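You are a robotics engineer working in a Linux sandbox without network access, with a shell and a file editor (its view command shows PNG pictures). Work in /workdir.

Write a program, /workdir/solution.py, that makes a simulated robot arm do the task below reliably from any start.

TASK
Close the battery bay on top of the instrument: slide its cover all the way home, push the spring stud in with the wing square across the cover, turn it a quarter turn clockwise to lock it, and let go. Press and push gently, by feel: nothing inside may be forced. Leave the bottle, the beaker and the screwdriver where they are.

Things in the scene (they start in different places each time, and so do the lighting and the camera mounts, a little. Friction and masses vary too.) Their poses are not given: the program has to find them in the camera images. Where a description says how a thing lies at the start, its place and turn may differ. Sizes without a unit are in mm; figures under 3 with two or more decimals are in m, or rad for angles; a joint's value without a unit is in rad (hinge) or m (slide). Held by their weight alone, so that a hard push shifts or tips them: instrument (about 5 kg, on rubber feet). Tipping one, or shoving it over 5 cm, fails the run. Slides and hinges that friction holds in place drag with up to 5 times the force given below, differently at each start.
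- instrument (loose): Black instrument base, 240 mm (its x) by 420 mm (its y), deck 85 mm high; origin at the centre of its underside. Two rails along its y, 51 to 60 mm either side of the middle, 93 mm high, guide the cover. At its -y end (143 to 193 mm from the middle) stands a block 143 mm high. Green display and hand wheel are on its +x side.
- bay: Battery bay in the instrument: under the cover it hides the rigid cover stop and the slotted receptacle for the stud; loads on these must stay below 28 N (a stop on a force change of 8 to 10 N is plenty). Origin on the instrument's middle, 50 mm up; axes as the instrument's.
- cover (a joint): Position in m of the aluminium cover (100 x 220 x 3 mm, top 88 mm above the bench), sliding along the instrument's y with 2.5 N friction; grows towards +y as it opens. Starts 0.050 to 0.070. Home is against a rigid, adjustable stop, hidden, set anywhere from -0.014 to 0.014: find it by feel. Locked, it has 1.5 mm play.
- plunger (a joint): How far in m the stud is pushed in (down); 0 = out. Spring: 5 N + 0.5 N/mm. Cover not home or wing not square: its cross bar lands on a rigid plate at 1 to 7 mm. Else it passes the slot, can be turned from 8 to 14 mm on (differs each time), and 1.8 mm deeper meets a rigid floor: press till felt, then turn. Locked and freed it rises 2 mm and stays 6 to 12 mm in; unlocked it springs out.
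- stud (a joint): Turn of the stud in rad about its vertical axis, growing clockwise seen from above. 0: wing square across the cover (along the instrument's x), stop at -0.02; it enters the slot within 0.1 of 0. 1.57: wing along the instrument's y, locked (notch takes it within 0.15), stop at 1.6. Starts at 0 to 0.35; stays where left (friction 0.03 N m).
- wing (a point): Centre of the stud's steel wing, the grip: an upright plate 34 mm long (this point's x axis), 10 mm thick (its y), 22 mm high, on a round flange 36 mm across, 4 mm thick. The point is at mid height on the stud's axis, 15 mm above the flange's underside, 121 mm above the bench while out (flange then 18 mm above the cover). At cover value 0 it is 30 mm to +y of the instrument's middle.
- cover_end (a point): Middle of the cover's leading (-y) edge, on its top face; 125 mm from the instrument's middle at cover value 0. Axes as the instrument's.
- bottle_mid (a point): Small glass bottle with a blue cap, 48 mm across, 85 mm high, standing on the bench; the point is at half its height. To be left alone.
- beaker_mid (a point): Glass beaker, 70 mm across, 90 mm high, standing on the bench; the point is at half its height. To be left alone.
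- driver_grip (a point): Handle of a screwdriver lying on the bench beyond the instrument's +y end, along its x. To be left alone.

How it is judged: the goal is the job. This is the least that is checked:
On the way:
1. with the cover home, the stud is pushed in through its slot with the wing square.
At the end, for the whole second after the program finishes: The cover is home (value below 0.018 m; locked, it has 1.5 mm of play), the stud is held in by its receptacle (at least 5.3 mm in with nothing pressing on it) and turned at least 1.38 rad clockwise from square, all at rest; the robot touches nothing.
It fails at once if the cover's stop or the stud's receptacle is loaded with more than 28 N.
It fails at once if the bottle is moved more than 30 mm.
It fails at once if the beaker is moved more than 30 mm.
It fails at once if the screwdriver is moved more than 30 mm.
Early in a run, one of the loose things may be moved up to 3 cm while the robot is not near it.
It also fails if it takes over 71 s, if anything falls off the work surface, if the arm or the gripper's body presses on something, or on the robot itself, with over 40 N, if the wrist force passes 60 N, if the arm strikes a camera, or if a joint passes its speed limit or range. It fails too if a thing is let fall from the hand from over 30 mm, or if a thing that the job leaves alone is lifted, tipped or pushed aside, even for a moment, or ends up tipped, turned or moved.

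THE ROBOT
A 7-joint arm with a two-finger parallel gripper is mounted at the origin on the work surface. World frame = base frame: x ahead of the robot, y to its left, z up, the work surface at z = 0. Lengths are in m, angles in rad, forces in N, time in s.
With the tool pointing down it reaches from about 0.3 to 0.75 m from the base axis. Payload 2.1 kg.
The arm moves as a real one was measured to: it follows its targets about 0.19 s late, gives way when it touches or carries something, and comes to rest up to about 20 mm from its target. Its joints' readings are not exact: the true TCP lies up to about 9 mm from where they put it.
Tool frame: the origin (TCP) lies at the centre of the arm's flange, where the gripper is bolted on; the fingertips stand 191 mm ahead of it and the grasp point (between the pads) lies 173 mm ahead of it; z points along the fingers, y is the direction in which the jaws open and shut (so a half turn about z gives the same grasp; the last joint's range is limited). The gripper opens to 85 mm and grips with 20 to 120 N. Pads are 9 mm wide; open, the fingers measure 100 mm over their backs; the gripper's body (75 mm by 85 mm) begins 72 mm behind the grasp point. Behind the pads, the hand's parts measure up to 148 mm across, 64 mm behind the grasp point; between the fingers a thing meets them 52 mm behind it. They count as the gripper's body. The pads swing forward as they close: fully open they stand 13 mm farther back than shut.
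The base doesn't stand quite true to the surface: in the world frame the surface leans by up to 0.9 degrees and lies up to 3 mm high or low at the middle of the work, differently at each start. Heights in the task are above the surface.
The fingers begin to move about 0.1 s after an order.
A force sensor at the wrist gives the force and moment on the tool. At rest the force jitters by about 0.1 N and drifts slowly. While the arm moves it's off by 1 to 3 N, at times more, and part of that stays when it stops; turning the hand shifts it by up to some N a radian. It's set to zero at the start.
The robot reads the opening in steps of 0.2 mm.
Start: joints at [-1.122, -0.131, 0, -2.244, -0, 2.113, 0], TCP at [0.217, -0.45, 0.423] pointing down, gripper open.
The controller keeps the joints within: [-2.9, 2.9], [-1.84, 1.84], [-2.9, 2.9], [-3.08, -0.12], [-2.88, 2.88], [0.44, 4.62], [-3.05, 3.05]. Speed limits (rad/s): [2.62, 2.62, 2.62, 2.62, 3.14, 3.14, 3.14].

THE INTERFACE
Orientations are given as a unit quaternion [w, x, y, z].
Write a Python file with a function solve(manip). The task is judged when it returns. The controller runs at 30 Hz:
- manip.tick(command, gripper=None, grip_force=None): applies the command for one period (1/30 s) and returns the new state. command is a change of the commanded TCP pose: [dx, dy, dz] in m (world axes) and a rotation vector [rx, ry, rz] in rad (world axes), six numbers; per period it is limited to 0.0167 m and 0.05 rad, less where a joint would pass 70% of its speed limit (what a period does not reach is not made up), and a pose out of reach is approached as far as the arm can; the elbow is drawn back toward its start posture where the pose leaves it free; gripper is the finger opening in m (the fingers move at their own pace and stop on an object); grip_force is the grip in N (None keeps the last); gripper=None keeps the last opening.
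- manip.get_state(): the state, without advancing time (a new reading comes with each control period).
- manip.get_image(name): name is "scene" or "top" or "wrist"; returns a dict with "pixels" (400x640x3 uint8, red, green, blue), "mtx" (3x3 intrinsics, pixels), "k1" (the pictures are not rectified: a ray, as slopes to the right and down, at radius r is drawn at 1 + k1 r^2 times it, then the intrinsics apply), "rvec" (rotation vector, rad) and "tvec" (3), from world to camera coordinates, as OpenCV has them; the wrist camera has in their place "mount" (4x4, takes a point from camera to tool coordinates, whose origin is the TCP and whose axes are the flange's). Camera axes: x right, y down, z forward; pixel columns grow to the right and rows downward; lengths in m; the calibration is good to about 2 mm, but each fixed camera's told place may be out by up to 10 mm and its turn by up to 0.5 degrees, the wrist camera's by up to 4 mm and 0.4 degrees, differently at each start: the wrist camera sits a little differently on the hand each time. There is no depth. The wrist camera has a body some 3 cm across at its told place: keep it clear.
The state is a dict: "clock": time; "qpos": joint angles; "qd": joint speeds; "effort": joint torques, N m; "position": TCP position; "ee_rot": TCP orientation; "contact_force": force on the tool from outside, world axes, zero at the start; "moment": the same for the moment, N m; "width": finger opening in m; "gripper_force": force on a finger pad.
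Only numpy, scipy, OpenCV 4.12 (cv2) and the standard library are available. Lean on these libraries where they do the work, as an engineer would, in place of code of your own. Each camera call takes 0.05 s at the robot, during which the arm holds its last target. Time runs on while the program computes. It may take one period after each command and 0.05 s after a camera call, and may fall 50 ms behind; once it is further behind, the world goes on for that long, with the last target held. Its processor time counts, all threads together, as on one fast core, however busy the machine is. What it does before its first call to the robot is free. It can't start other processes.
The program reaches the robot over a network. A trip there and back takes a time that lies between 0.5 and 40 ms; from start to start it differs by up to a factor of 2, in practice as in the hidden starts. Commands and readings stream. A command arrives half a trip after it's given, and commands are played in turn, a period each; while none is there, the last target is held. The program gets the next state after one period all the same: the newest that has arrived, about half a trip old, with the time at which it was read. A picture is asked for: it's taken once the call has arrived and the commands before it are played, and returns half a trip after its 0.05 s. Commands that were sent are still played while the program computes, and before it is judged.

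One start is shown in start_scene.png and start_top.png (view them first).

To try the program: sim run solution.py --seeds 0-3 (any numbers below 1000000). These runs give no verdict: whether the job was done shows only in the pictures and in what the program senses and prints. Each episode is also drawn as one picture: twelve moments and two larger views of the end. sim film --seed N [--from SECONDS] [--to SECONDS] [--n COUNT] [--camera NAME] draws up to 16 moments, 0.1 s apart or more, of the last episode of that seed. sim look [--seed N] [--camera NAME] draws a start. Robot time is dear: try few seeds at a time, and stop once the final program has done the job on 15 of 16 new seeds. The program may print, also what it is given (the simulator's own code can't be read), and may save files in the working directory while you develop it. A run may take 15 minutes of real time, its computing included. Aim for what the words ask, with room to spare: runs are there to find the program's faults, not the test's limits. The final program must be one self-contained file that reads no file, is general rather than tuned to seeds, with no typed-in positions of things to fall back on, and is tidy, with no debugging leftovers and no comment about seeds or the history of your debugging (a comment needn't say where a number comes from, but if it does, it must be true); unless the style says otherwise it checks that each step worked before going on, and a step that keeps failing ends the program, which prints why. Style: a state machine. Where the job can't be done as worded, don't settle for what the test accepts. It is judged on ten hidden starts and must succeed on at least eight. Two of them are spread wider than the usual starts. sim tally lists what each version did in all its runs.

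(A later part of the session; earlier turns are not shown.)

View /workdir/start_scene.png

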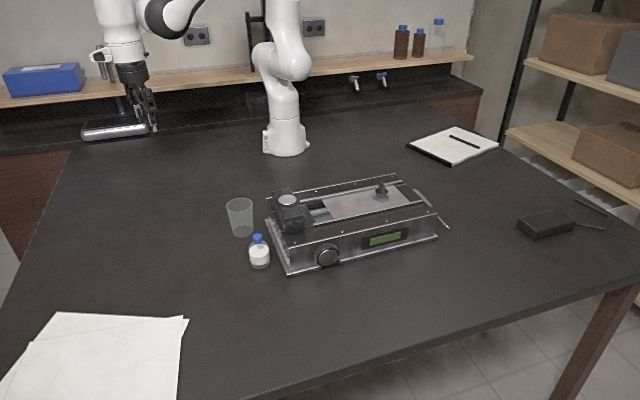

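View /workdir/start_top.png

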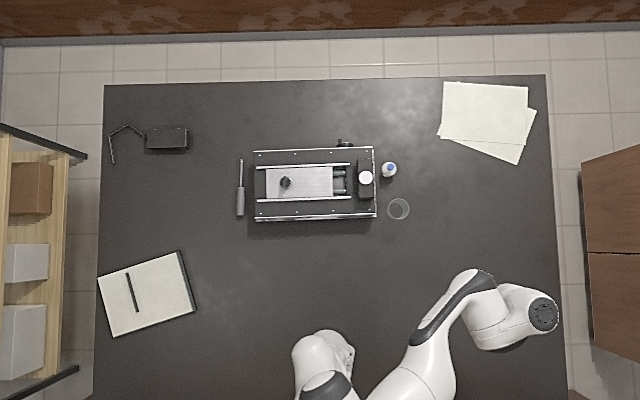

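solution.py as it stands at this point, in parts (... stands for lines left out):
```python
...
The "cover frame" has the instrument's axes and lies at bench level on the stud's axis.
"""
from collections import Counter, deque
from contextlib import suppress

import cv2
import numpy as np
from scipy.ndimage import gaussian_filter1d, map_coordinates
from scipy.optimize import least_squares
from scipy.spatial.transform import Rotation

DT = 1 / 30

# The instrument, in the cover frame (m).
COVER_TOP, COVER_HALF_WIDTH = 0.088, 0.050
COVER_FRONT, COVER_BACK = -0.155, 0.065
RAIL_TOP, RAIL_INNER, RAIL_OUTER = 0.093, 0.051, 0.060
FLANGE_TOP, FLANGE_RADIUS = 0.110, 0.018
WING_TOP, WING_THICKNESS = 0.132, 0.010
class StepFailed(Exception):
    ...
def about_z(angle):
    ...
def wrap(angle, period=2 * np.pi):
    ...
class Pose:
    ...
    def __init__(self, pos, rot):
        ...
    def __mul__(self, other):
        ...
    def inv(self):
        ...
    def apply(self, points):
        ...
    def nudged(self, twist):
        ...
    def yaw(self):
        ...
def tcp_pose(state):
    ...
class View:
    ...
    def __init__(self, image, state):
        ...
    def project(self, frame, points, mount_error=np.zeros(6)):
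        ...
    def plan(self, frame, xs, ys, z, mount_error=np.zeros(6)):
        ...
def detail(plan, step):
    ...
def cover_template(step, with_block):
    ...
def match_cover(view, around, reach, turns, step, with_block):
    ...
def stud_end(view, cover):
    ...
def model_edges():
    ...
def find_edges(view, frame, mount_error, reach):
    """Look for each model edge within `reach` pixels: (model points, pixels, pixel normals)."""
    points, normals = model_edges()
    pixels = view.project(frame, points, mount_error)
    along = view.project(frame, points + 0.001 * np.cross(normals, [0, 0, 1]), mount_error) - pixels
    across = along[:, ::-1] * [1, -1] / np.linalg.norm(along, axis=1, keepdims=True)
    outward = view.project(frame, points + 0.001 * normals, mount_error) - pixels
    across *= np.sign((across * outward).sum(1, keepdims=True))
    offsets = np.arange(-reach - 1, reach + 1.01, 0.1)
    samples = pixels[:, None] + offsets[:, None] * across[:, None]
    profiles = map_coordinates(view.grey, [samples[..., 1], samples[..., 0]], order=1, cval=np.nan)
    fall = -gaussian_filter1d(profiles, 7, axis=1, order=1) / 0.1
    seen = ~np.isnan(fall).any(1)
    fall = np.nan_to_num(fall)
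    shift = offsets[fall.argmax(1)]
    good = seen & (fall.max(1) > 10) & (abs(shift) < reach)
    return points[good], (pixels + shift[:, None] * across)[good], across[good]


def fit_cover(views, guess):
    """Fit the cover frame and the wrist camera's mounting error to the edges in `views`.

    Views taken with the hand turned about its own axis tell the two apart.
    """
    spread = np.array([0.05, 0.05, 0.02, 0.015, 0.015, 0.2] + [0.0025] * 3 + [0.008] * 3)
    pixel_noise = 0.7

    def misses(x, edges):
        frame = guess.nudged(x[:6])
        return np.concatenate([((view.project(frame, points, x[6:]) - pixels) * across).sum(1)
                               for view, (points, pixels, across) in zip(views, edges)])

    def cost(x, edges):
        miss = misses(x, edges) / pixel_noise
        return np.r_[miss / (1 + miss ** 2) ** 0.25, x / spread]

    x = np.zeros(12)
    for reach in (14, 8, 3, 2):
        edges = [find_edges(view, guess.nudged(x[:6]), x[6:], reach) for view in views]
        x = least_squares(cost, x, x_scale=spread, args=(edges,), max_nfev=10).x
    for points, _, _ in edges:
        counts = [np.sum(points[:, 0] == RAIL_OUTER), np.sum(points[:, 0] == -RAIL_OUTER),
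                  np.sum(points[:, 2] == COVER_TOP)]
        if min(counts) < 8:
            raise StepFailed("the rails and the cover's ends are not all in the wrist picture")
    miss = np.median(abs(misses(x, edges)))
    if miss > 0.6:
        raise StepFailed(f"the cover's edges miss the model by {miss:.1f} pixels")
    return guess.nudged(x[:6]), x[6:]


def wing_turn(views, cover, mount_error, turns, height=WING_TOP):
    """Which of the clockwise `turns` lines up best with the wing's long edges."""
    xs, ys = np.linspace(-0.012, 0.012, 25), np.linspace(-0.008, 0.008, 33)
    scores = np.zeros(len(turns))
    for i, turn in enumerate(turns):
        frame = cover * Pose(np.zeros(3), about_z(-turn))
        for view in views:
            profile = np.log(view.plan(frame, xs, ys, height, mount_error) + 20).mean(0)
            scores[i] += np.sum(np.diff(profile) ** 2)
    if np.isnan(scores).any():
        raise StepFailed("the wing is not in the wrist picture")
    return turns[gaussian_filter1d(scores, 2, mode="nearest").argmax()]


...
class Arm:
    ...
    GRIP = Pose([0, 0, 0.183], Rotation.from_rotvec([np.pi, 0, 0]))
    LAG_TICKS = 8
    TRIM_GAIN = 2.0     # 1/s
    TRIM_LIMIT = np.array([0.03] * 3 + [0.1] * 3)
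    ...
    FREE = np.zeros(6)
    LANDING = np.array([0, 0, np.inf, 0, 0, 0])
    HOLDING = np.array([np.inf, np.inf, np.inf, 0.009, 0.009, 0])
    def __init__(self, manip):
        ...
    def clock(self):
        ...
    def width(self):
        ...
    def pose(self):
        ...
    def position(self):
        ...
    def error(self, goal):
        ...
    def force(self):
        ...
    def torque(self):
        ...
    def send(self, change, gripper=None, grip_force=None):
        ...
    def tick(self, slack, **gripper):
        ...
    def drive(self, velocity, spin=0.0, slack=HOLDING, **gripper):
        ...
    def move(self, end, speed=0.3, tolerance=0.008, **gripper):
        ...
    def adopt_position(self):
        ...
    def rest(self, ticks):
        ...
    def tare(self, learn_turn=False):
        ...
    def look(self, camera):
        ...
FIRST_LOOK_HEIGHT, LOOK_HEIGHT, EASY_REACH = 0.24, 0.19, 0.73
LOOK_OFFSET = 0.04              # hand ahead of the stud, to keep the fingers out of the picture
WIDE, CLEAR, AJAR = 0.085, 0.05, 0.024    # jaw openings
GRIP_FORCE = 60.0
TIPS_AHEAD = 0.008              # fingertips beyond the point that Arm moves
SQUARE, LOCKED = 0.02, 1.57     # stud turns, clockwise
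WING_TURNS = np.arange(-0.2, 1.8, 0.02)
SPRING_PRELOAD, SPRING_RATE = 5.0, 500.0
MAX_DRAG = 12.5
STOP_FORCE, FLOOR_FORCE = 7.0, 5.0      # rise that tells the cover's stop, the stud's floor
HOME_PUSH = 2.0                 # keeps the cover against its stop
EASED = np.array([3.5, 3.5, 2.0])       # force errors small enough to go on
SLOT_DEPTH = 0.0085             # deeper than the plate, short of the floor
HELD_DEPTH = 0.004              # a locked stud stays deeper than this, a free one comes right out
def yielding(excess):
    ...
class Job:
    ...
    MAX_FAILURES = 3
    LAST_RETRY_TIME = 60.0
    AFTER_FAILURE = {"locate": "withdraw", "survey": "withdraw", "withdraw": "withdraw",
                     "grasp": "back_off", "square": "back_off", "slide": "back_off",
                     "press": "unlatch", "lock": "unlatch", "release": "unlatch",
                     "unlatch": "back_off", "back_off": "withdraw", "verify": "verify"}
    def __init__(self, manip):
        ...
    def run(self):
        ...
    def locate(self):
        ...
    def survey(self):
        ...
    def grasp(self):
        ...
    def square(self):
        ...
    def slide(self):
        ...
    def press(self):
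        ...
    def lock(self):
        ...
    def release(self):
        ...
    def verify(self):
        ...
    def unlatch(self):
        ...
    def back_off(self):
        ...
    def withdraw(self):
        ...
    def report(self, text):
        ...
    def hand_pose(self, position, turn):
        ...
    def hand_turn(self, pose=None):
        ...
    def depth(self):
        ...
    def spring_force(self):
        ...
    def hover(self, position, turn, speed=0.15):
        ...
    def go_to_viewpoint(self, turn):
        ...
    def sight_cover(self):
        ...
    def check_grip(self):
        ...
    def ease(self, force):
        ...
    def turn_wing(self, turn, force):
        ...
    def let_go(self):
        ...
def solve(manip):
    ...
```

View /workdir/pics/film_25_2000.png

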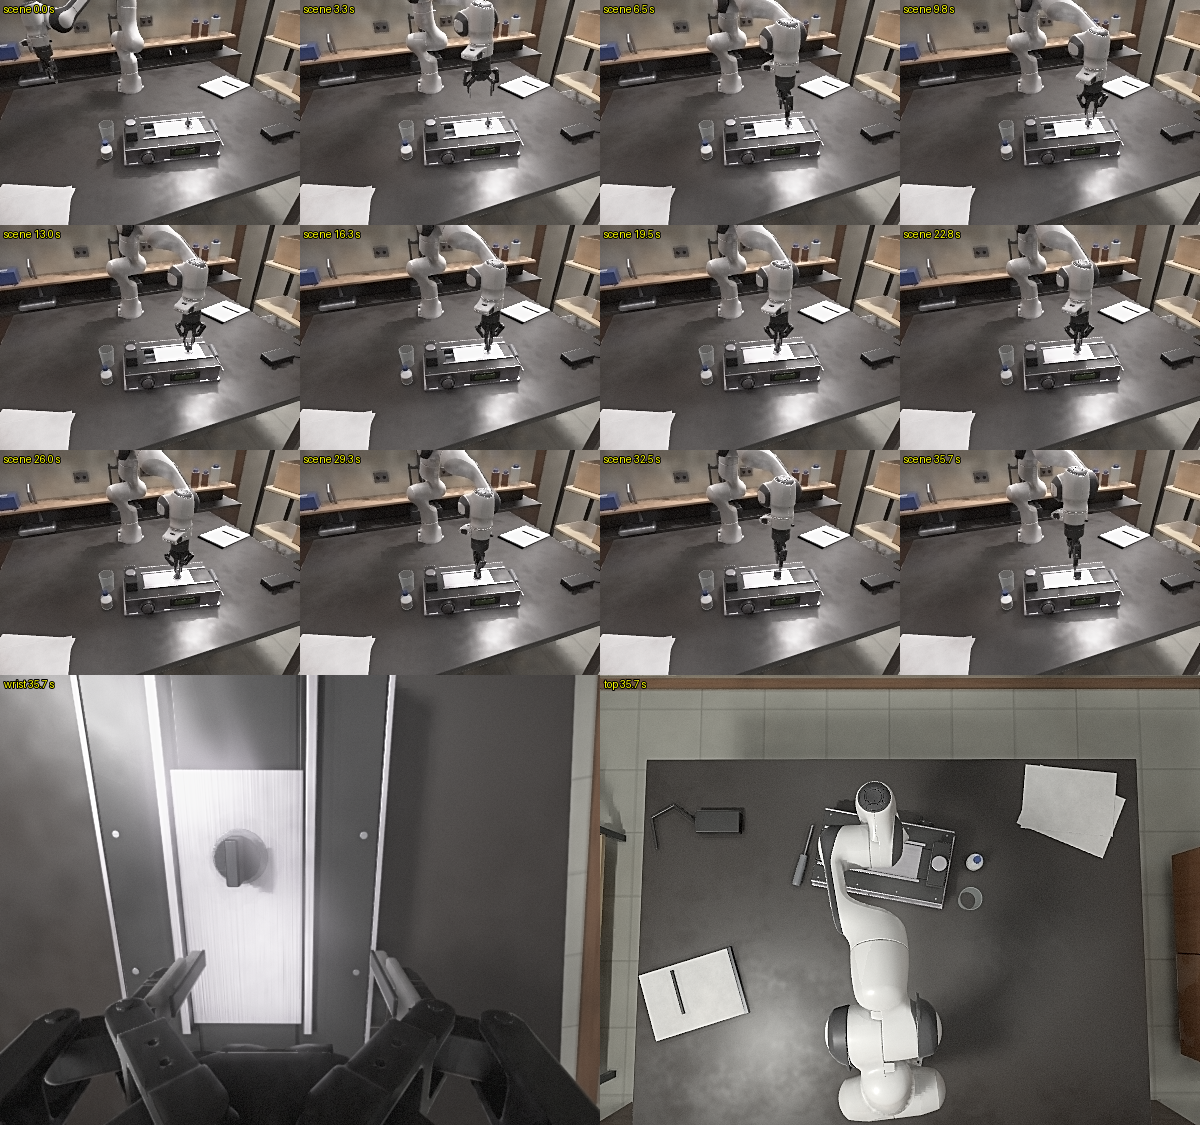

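```bash
cd /workdir; cat solution.py dbg.py > test.py; sim run test.py --seeds 2000 | grep -E "seen|turned|data"; cat > an6.py <<'E'
from solution import *
import pickle,glob
def wt(views,cover,m,height,mode):
    xs,ys=np.linspace(-.012,.012,25),np.linspace(-.008,.008,33);sc=np.zeros(len(WING_TURNS))
    for i,t in enumerate(WING_TURNS):
        fr=cover*Pose(np.zeros(3),about_z(-t))
        for v in views:
            p=np.log(v.plan(fr,xs,ys,height,m)+20)
            if mode==0: sc[i]+=np.sum(np.diff(p.mean(0))**2)
            if mode==1: sc[i]+=np.sum(np.median(np.diff(p,axis=1),0)**2)
    sc=gaussian_filter1d(sc,2,mode='nearest');k=sc.argmax()
    return f'{WING_TURNS[k]:.2f}({sc[abs(WING_TURNS-WING_TURNS[k])>.2].max()/sc[k]:.2f})'
T=[]
for f in sorted(glob.glob('data/r_*'))[1:]:
    d=pickle.load(open(f,'rb'));V=[View(v[1],v[2]) for v in d['views']]
    l=[l for l in d['log'] if l[0]=='square'][0];c=Pose(l[4],Rotation.from_quat(l[5]))
    cv,m=fit_cover([V[3],V[2]],c)
    ce=Pose(d['cover'][0],Rotation.from_quat(d['cover'][1]));c2,m2=fit_cover([V[-1]],ce)
    print([[wt([V[3],V[2]],cv,m,.132,k),wt([V[-1]],c2,m2,.123,k)] for k in (0,1)])
    g=np.arange(-.025,.025,.00025)
    T.append(np.vstack([V[3].plan(cv,g,g,.132,m),V[2].plan(cv,g,g,.132,m),V[-1].plan(c2,g,g,.123,m2)]))
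cv2.imwrite('z.png',np.nan_to_num(np.hstack(T[-8:])).astype(np.uint8))
E
python3 an6.py
```

View /workdir/z.png

```text
      8.6 s  stud at [0.642 0.109], turned 0.10 rad
     29.7 s  stud turned to 1.56 rad
     33.7 s  verify failed: the wing is seen at 1.30 rad
     34.6 s  verify failed: the wing is seen at 1.26 rad
     35.5 s  locked: the wing is seen at 1.52 rad
    data/r_1799217110141462287.pkl
[['0.16(0.34)', '1.56(0.40)'], ['0.16(0.16)', '1.56(0.14)']]
[['0.32(0.25)', '1.56(0.25)'], ['0.32(0.14)', '1.56(0.14)']]
[['0.22(0.25)', '1.56(0.18)'], ['0.22(0.16)', '1.56(0.11)']]
[['0.14(0.22)', '1.56(0.28)'], ['0.14(0.16)', '1.56(0.16)']]
[['0.12(0.31)', '1.56(0.24)'], ['0.14(0.18)', '1.58(0.13)']]
[['0.14(0.28)', '1.58(0.32)'], ['0.16(0.22)', '1.58(0.23)']]
[['0.28(0.18)', '1.56(0.18)'], ['0.28(0.10)', '1.58(0.16)']]
[['0.22(0.32)', '1.56(0.27)'], ['0.22(0.18)', '1.56(0.10)']]
[['0.28(0.34)', '1.56(0.23)'], ['0.28(0.20)', '1.56(0.09)']]
[['0.02(0.25)', '1.58(0.32)'], ['0.02(0.09)', '1.56(0.27)']]
[['0.08(0.19)', '1.58(0.54)'], ['0.08(0.08)', '1.56(0.59)']]
[['0.10(0.44)', '1.52(0.99)'], ['0.10(0.19)', '1.56(0.38)']]
```

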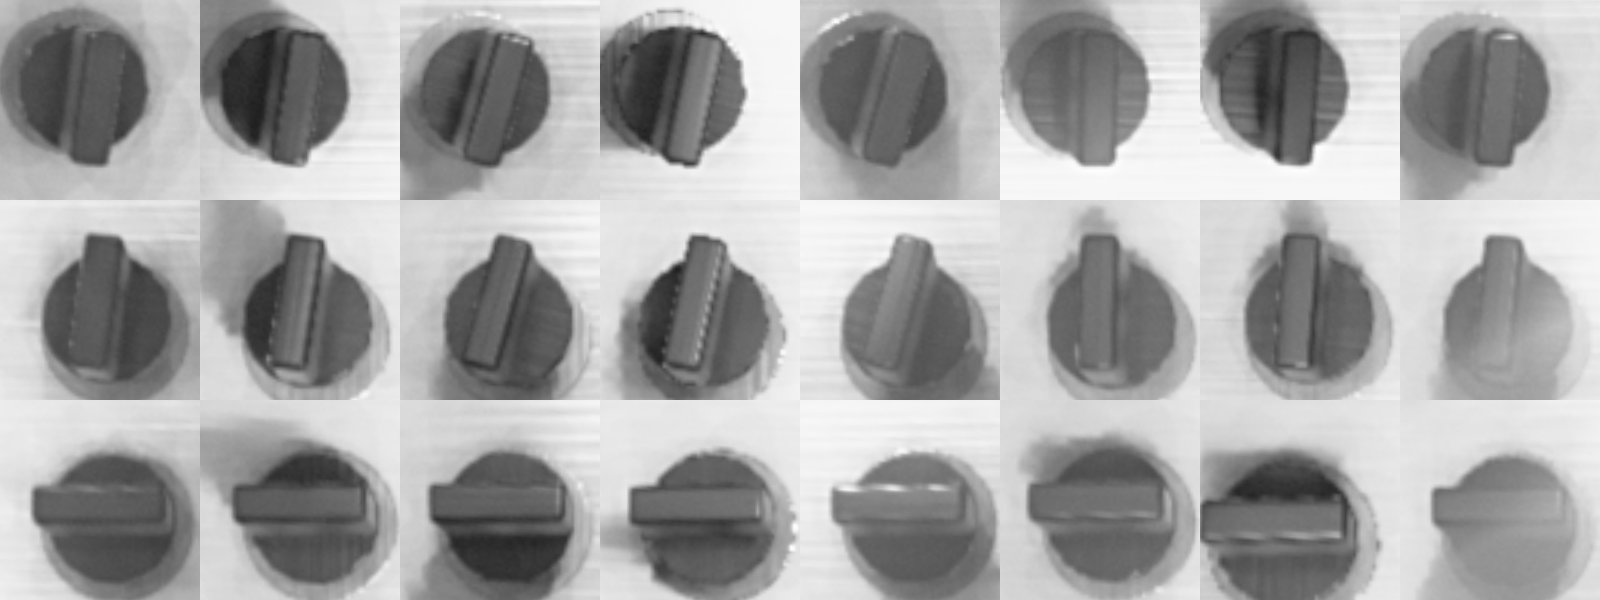

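```bash
cd /workdir; cat > an7.py <<'E'
from solution import *
import pickle,glob
rng=np.random.default_rng(0)
for f in sorted(glob.glob('data/r_*'))[1:]:
    d=pickle.load(open(f,'rb'));V=[View(v[1],v[2]) for v in d['views']]
    l=[l for l in d['log'] if l[0]=='square'][0];c=Pose(l[4],Rotation.from_quat(l[5]))
    ce=Pose(d['cover'][0],Rotation.from_quat(d['cover'][1]));o=[]
    for vs,k in (([V[3],V[2]],c),([V[-1]],ce)):
        E=[];bad=0
        for i in range(8):
            g=k.nudged(rng.uniform(-1,1,6)*[.006,.006,.01,.01,.01,.025])
            try: E.append((k.inv()*fit_cover(vs,g)[0]).pos*1e3)
            except StepFailed: bad+=1
        o+=[np.abs(E).max(0).round(1) if E else None,bad]
    print(*o)
E
python3 an7.py; python3 - <<'E'
def rep(a,b):
    global s
    assert a in s,a
    s=s.replace(a,b)
s=open('solution.py').read()
rep('''    shift = offsets[fall.argmax(1)]
''','''    # The gap between cover and rail is an edge too: on the rails, take the outermost clear one.
    clear = (fall == maximum_filter1d(fall, 21, axis=1)) & (fall > 0.35 * fall.max(1, keepdims=True))
    outermost = (clear * np.arange(len(offsets))).argmax(1)
    shift = offsets[np.where(points[:, 2] == RAIL_TOP, outermost, fall.argmax(1))]
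''')
rep("    clear = (fall == maximum_filter1d(fall, 21, axis=1)) & (fall > 0.35 * fall.max(1, keepdims=True))","    clear = fall == maximum_filter1d(fall, 21, axis=1)\n    clear &= fall > 0.35 * fall.max(1, keepdims=True)")
rep("gaussian_filter1d, map_coordinates","gaussian_filter1d, map_coordinates, maximum_filter1d")
rep('''    return guess.nudged(x[:6]), x[6:]
''','''    cover = guess.nudged(x[:6])
    if abs(cover.pos[2]) > 0.022:
        raise StepFailed(f"the fit puts the instrument {cover.pos[2] * 1000:.0f} mm off the bench")
    return cover, x[6:]
''')
rep('''            profile = np.log(view.plan(frame, xs, ys, height, mount_error) + 20).mean(0)
            scores[i] += np.sum(np.diff(profile) ** 2)
''','''            steps = np.diff(np.log(view.plan(frame, xs, ys, height, mount_error) + 20), axis=1)
            scores[i] += np.sum(np.median(steps, axis=0) ** 2)
''')
open('solution.py','w').write(s)
E
echo after; python3 an7.py
```

```text
[0.5 0.2 0.2] 0 [ 6.   6.  30.5] 0
[0.2 0.1 0.3] 0 [3.1 5.4 0.5] 0
[0.2 0.2 0.2] 0 [2.4 3.6 1.2] 0
[0.3 0.1 0.2] 0 [2.2 1.5 1.6] 0
[0.8 0.2 0.2] 0 [4.1 3.4 1.5] 0
[0.5 0.  0.2] 0 [3.7 4.  1.7] 0
[0.2 0.2 0.3] 0 [2.1 3.9 0.4] 0
[0.1 0.1 0.3] 0 [5.4 1.2 2.1] 0
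[0.7 0.  0.4] 0 [4.4 5.7 1.2] 0
[0.3 0.3 0.2] 0 [3.7 6.3 1.1] 0
[0.4 0.3 0.3] 0 [ 9.2  3.  25.1] 0
[0.3 0.3 0.2] 0 [3.9 3.5 1. ] 0
after
[0.5 0.2 0.2] 0 [6.  6.  0.6] 1
[0.2 0.1 0.3] 0 [3.1 5.4 0.5] 0
[0.2 0.2 0.2] 0 [2.4 3.6 1.2] 0
[0.3 0.1 0.2] 0 [2.2 1.5 1.6] 0
[0.8 0.2 0.2] 0 [4.1 3.4 1.5] 0
[0.5 0.  0.2] 0 [3.7 4.  1.7] 0
[0.3 0.2 0.3] 0 [2.1 3.9 0.4] 0
[0.1 0.1 0.3] 0 [5.4 1.2 2.1] 0
[0.7 0.  0.4] 0 [4.4 5.7 1.2] 0
[0.3 0.3 0.2] 0 [3.7 6.3 1.1] 0
[0.4 0.3 0.3] 0 [0.7 3.2 1.2] 0
[0.2 0.3 0.2] 0 [3.9 3.5 1. ] 0
```

```bash
cd /workdir; python3 -m pyflakes solution.py; sim run solution.py --seeds 3000-3007 > f1.txt; grep -vE "drawn|printed|wing held|square|turned to" f1.txt | sed 's/(forces.*limit)//'
```

```text
seed 3000: ran (33.53 s, 1.07 s of it while the program computed)
  peaks : {'wrist_N': 16.16, 'joint_speed': 0.45}
      0.1 s  instrument found (match 0.89)
      8.2 s  stud at [0.577 0.02 ], turned 0.08 rad
     19.5 s  cover home after 54 mm, drag 7.2 N
     25.0 s  stud on its floor, 11.0 mm in
     30.3 s  stud stays 6.7 mm in
     32.2 s  locked: the wing is seen at 1.56 rad
seed 3001: ran (36.23 s, 1.18 s of it while the program computed)
  peaks : {'wrist_N': 18.52, 'joint_speed': 0.43}
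      0.1 s  instrument found (match 0.83)
      8.5 s  stud at [0.656 0.101], turned 0.24 rad
     21.6 s  cover home after 55 mm, drag 8.9 N
     27.8 s  stud on its floor, 14.5 mm in
     33.0 s  stud stays 10.1 mm in
     34.9 s  locked: the wing is seen at 1.56 rad
seed 3002: ran (32.61 s, 1.21 s of it while the program computed)
  peaks : {'wrist_N': 18.66, 'joint_speed': 0.45}
      0.1 s  instrument found (match 0.88)
      8.3 s  stud at [0.54  0.074], turned 0.32 rad
     19.2 s  cover home after 47 mm, drag 2.7 N
     24.1 s  stud on its floor, 11.9 mm in
     29.4 s  stud stays 7.6 mm in
     31.3 s  locked: the wing is seen at 1.56 rad
seed 3003: ran (32.02 s, 1.09 s of it while the program computed)
  peaks : {'wrist_N': 18.71, 'joint_speed': 0.45}
      0.1 s  instrument found (match 0.85)
      8.3 s  stud at [0.45  0.218], turned 0.26 rad
     18.7 s  cover home after 51 mm, drag 3.1 N
     23.6 s  stud on its floor, 13.0 mm in
     28.8 s  stud stays 8.7 mm in
     30.7 s  locked: the wing is seen at 1.56 rad
seed 3004: ran (33.27 s, 1.52 s of it while the program computed)
  peaks : {'wrist_N': 19.56, 'joint_speed': 0.45}
      0.1 s  instrument found (match 0.86)
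      8.9 s  stud at [0.554 0.155], turned 0.06 rad
     19.6 s  cover home after 45 mm, drag 4.1 N
     24.9 s  stud on its floor, 15.2 mm in
     30.1 s  stud stays 10.9 mm in
     32.0 s  locked: the wing is seen at 1.56 rad
seed 3005: ran (33.86 s, 1.29 s of it while the program computed)
  peaks : {'wrist_N': 19.21, 'joint_speed': 0.44}
      0.1 s  instrument found (match 0.82)
      8.4 s  stud at [0.477 0.118], turned 0.28 rad
     20.5 s  cover home after 59 mm, drag 6.1 N
     25.5 s  stud on its floor, 13.7 mm in
     30.7 s  stud stays 9.5 mm in
     32.6 s  locked: the wing is seen at 1.58 rad
seed 3006: ran (33.21 s, 1.07 s of it while the program computed)
  peaks : {'wrist_N': 18.19, 'joint_speed': 0.45}
      0.1 s  instrument found (match 0.86)
      7.8 s  stud at [0.489 0.015], turned 0.16 rad
     19.8 s  cover home after 52 mm, drag 9.1 N
     25.2 s  stud on its floor, 11.7 mm in
     30.0 s  stud stays 7.5 mm in
     31.9 s  locked: the wing is seen at 1.56 rad
seed 3007: ran (34.53 s, 0.92 s of it while the program computed)
  peaks : {'wrist_N': 20.04, 'joint_speed': 0.44}
      0.1 s  instrument found (match 0.89)
      7.9 s  stud at [0.41  0.128], turned 0.26 rad
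     20.5 s  cover home after 61 mm, drag 9.6 N
     26.1 s  stud on its floor, 15.9 mm in
     31.3 s  stud stays 11.6 mm in
     33.2 s  locked: the wing is seen at 1.56 rad
8 run
```

```bash
cd /workdir; sim run solution.py --seeds 3008-3015 > f2.txt; grep -vE "drawn|printed|wing held|square|turned to" f2.txt | sed 's/(forces.*limit)//'; python3 -c "
import cv2,numpy as np,glob
T=[]
for s in range(3000,3016):
    im=cv2.imread(glob.glob(f'pics/film_*_{s}.png')[0]);T.append(np.hstack([im[675:1125,100:400],cv2.resize(im[760:1060,760:1080],(200,188)).repeat(1,0).tolist() and np.vstack([cv2.resize(im[100:200,60:260],(300,150)),cv2.resize(im[550:650,960:1160],(300,150)),cv2.resize(im[780:1020,720:1200],(300,150))])]))
cv2.imwrite('z.png',cv2.resize(np.vstack([np.hstack(T[i:i+4]) for i in range(0,16,4)]),None,fx=.85,fy=.85,interpolation=cv2.INTER_AREA))"; sim tally
```

View /workdir/z.png

```text
seed 3008: ran (35.73 s, 1.56 s of it while the program computed)
  peaks : {'wrist_N': 18.02, 'joint_speed': 0.44}
      0.1 s  instrument found (match 0.83)
      8.8 s  stud at [0.598 0.045], turned 0.26 rad
     21.1 s  cover home after 53 mm, drag 4.2 N
     27.0 s  stud on its floor, 14.1 mm in
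     32.5 s  stud stays 9.7 mm in
     34.4 s  locked: the wing is seen at 1.58 rad
seed 3009: ran (37.2 s, 1.16 s of it while the program computed)
  peaks : {'wrist_N': 17.92, 'joint_speed': 0.43}
      0.1 s  instrument found (match 0.80)
      8.4 s  stud at [ 0.698 -0.07 ], turned 0.30 rad
     22.1 s  cover home after 68 mm, drag 6.5 N
     28.5 s  stud on its floor, 13.7 mm in
     34.0 s  stud stays 9.2 mm in
     35.9 s  locked: the wing is seen at 1.56 rad
seed 3010: ran (35.04 s, 1.43 s of it while the program computed)
  peaks : {'wrist_N': 17.48, 'joint_speed': 0.45}
      0.2 s  instrument found (match 0.81)
      8.7 s  stud at [0.577 0.01 ], turned 0.08 rad
     21.4 s  cover home after 70 mm, drag 5.0 N
     26.6 s  stud on its floor, 11.2 mm in
     31.8 s  stud stays 6.9 mm in
     33.7 s  locked: the wing is seen at 1.58 rad
seed 3011: ran (36.15 s, 1.02 s of it while the program computed)
  peaks : {'wrist_N': 17.86, 'joint_speed': 0.43}
      0.1 s  instrument found (match 0.81)
      8.5 s  stud at [0.625 0.131], turned 0.02 rad
     21.2 s  cover home after 74 mm, drag 10.6 N
     27.3 s  stud on its floor, 10.6 mm in
     33.0 s  stud stays 6.2 mm in
     34.9 s  locked: the wing is seen at 1.58 rad
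seed 3012: ran (36.27 s, 0.77 s of it while the program computed)
  peaks : {'wrist_N': 19.0, 'joint_speed': 0.43}
      0.1 s  instrument found (match 0.72)
      7.8 s  stud at [ 0.612 -0.083], turned 0.24 rad
     21.6 s  cover home after 71 mm, drag 7.2 N
     27.6 s  stud on its floor, 14.5 mm in
     33.1 s  stud stays 10.1 mm in
     35.0 s  locked: the wing is seen at 1.56 rad
seed 3013: ran (35.63 s, 1.02 s of it while the program computed)
  peaks : {'wrist_N': 19.27, 'joint_speed': 0.44}
      0.1 s  instrument found (match 0.78)
      8.2 s  stud at [0.635 0.002], turned 0.10 rad
     21.1 s  cover home after 71 mm, drag 8.1 N
     26.9 s  stud on its floor, 15.0 mm in
     32.4 s  stud stays 10.6 mm in
     34.3 s  locked: the wing is seen at 1.56 rad
seed 3014: ran (34.04 s, 0.97 s of it while the program computed)
  peaks : {'wrist_N': 18.31, 'joint_speed': 0.44}
      0.1 s  instrument found (match 0.82)
      8.0 s  stud at [ 0.523 -0.055], turned 0.30 rad
     20.1 s  cover home after 44 mm, drag 6.0 N
     26.2 s  stud on its floor, 11.6 mm in
     30.9 s  stud stays 7.4 mm in
     32.7 s  locked: the wing is seen at 1.56 rad
seed 3015: ran (35.19 s, 1.06 s of it while the program computed)
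  peaks : {'wrist_N': 18.52, 'joint_speed': 0.44}
      0.1 s  instrument found (match 0.76)
      7.8 s  stud at [0.435 0.002], turned 0.30 rad
     21.5 s  cover home after 76 mm, drag 11.0 N
     26.8 s  stud on its floor, 12.7 mm in
     32.0 s  stud stays 8.5 mm in
     33.9 s  locked: the wing is seen at 1.56 rad
8 run
version 1, probe.py: 2 runs, on seeds 0-1; peak wrist force 0 N, highest fall 0 mm, largest shift of a thing to be left alone 0 mm
version 2, probe.py: 3 runs, on seeds 0-2; peak wrist force 1 N, highest fall 0 mm, largest shift of a thing to be left alone 0 mm
version 3, test.py: 1 runs, on seeds 2; peak wrist force 21 N, highest fall 0 mm, largest shift of a thing to be left alone 0 mm
version 4, test.py: 2 runs, on seeds 0-1; peak wrist force 19 N, highest fall 0 mm, largest shift of a thing to be left alone 0 mm
version 5, test.py: 4 runs, on seeds 3-6; peak wrist force 21 N, highest fall 0 mm, largest shift of a thing to be left alone 0 mm
version 6, test.py: 3 runs, on seeds 116,125,129; peak wrist force 19 N, highest fall 0 mm, largest shift of a thing to be left alone 0 mm
version 7, test.py: 1 runs, on seeds 108; peak wrist force 19 N, highest fall 0 mm, largest shift of a thing to be left alone 0 mm
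version 8, test.py: 1 runs, on seeds 105; peak wrist force 20 N, highest fall 0 mm, largest shift of a thing to be left alone 0 mm
version 9, solution.py: 8 runs, on seeds 2000-2007; peak wrist force 21 N, highest fall 0 mm, largest shift of a thing to be left alone 0 mm
version 10, test.py: 1 runs, on seeds 2000; peak wrist force 20 N, highest fall 0 mm, largest shift of a thing to be left alone 0 mm
version 11, solution.py as it stands: 16 runs, on seeds 3000-3015; peak wrist force 20 N, highest fall 0 mm, largest shift of a thing to be left alone 0 mm
```

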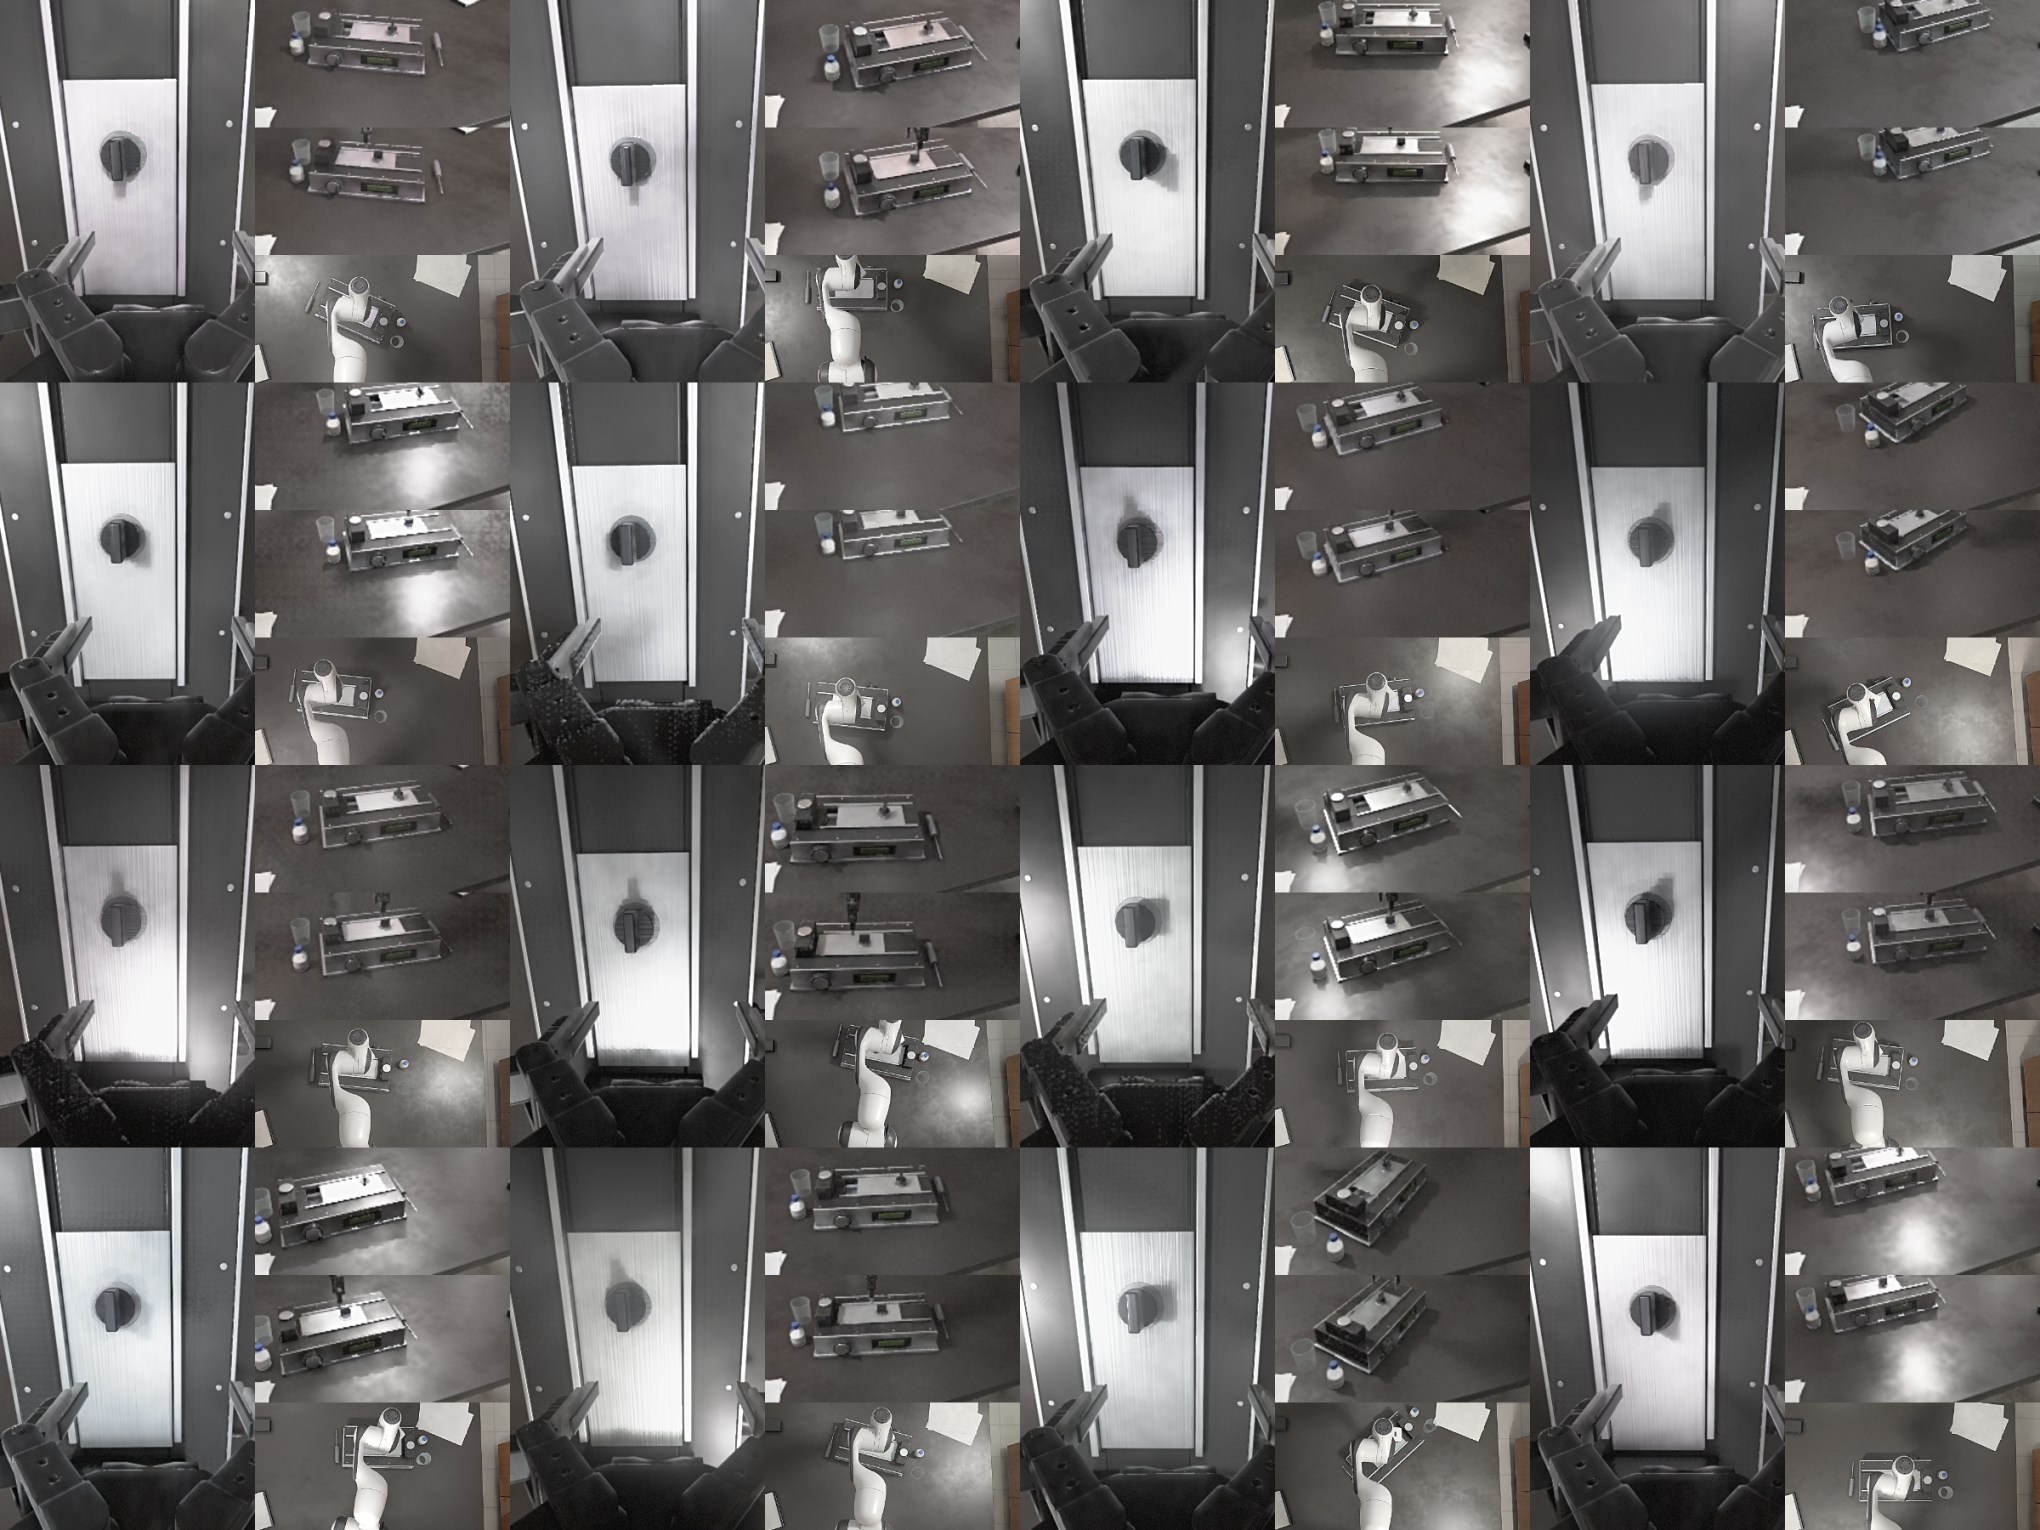

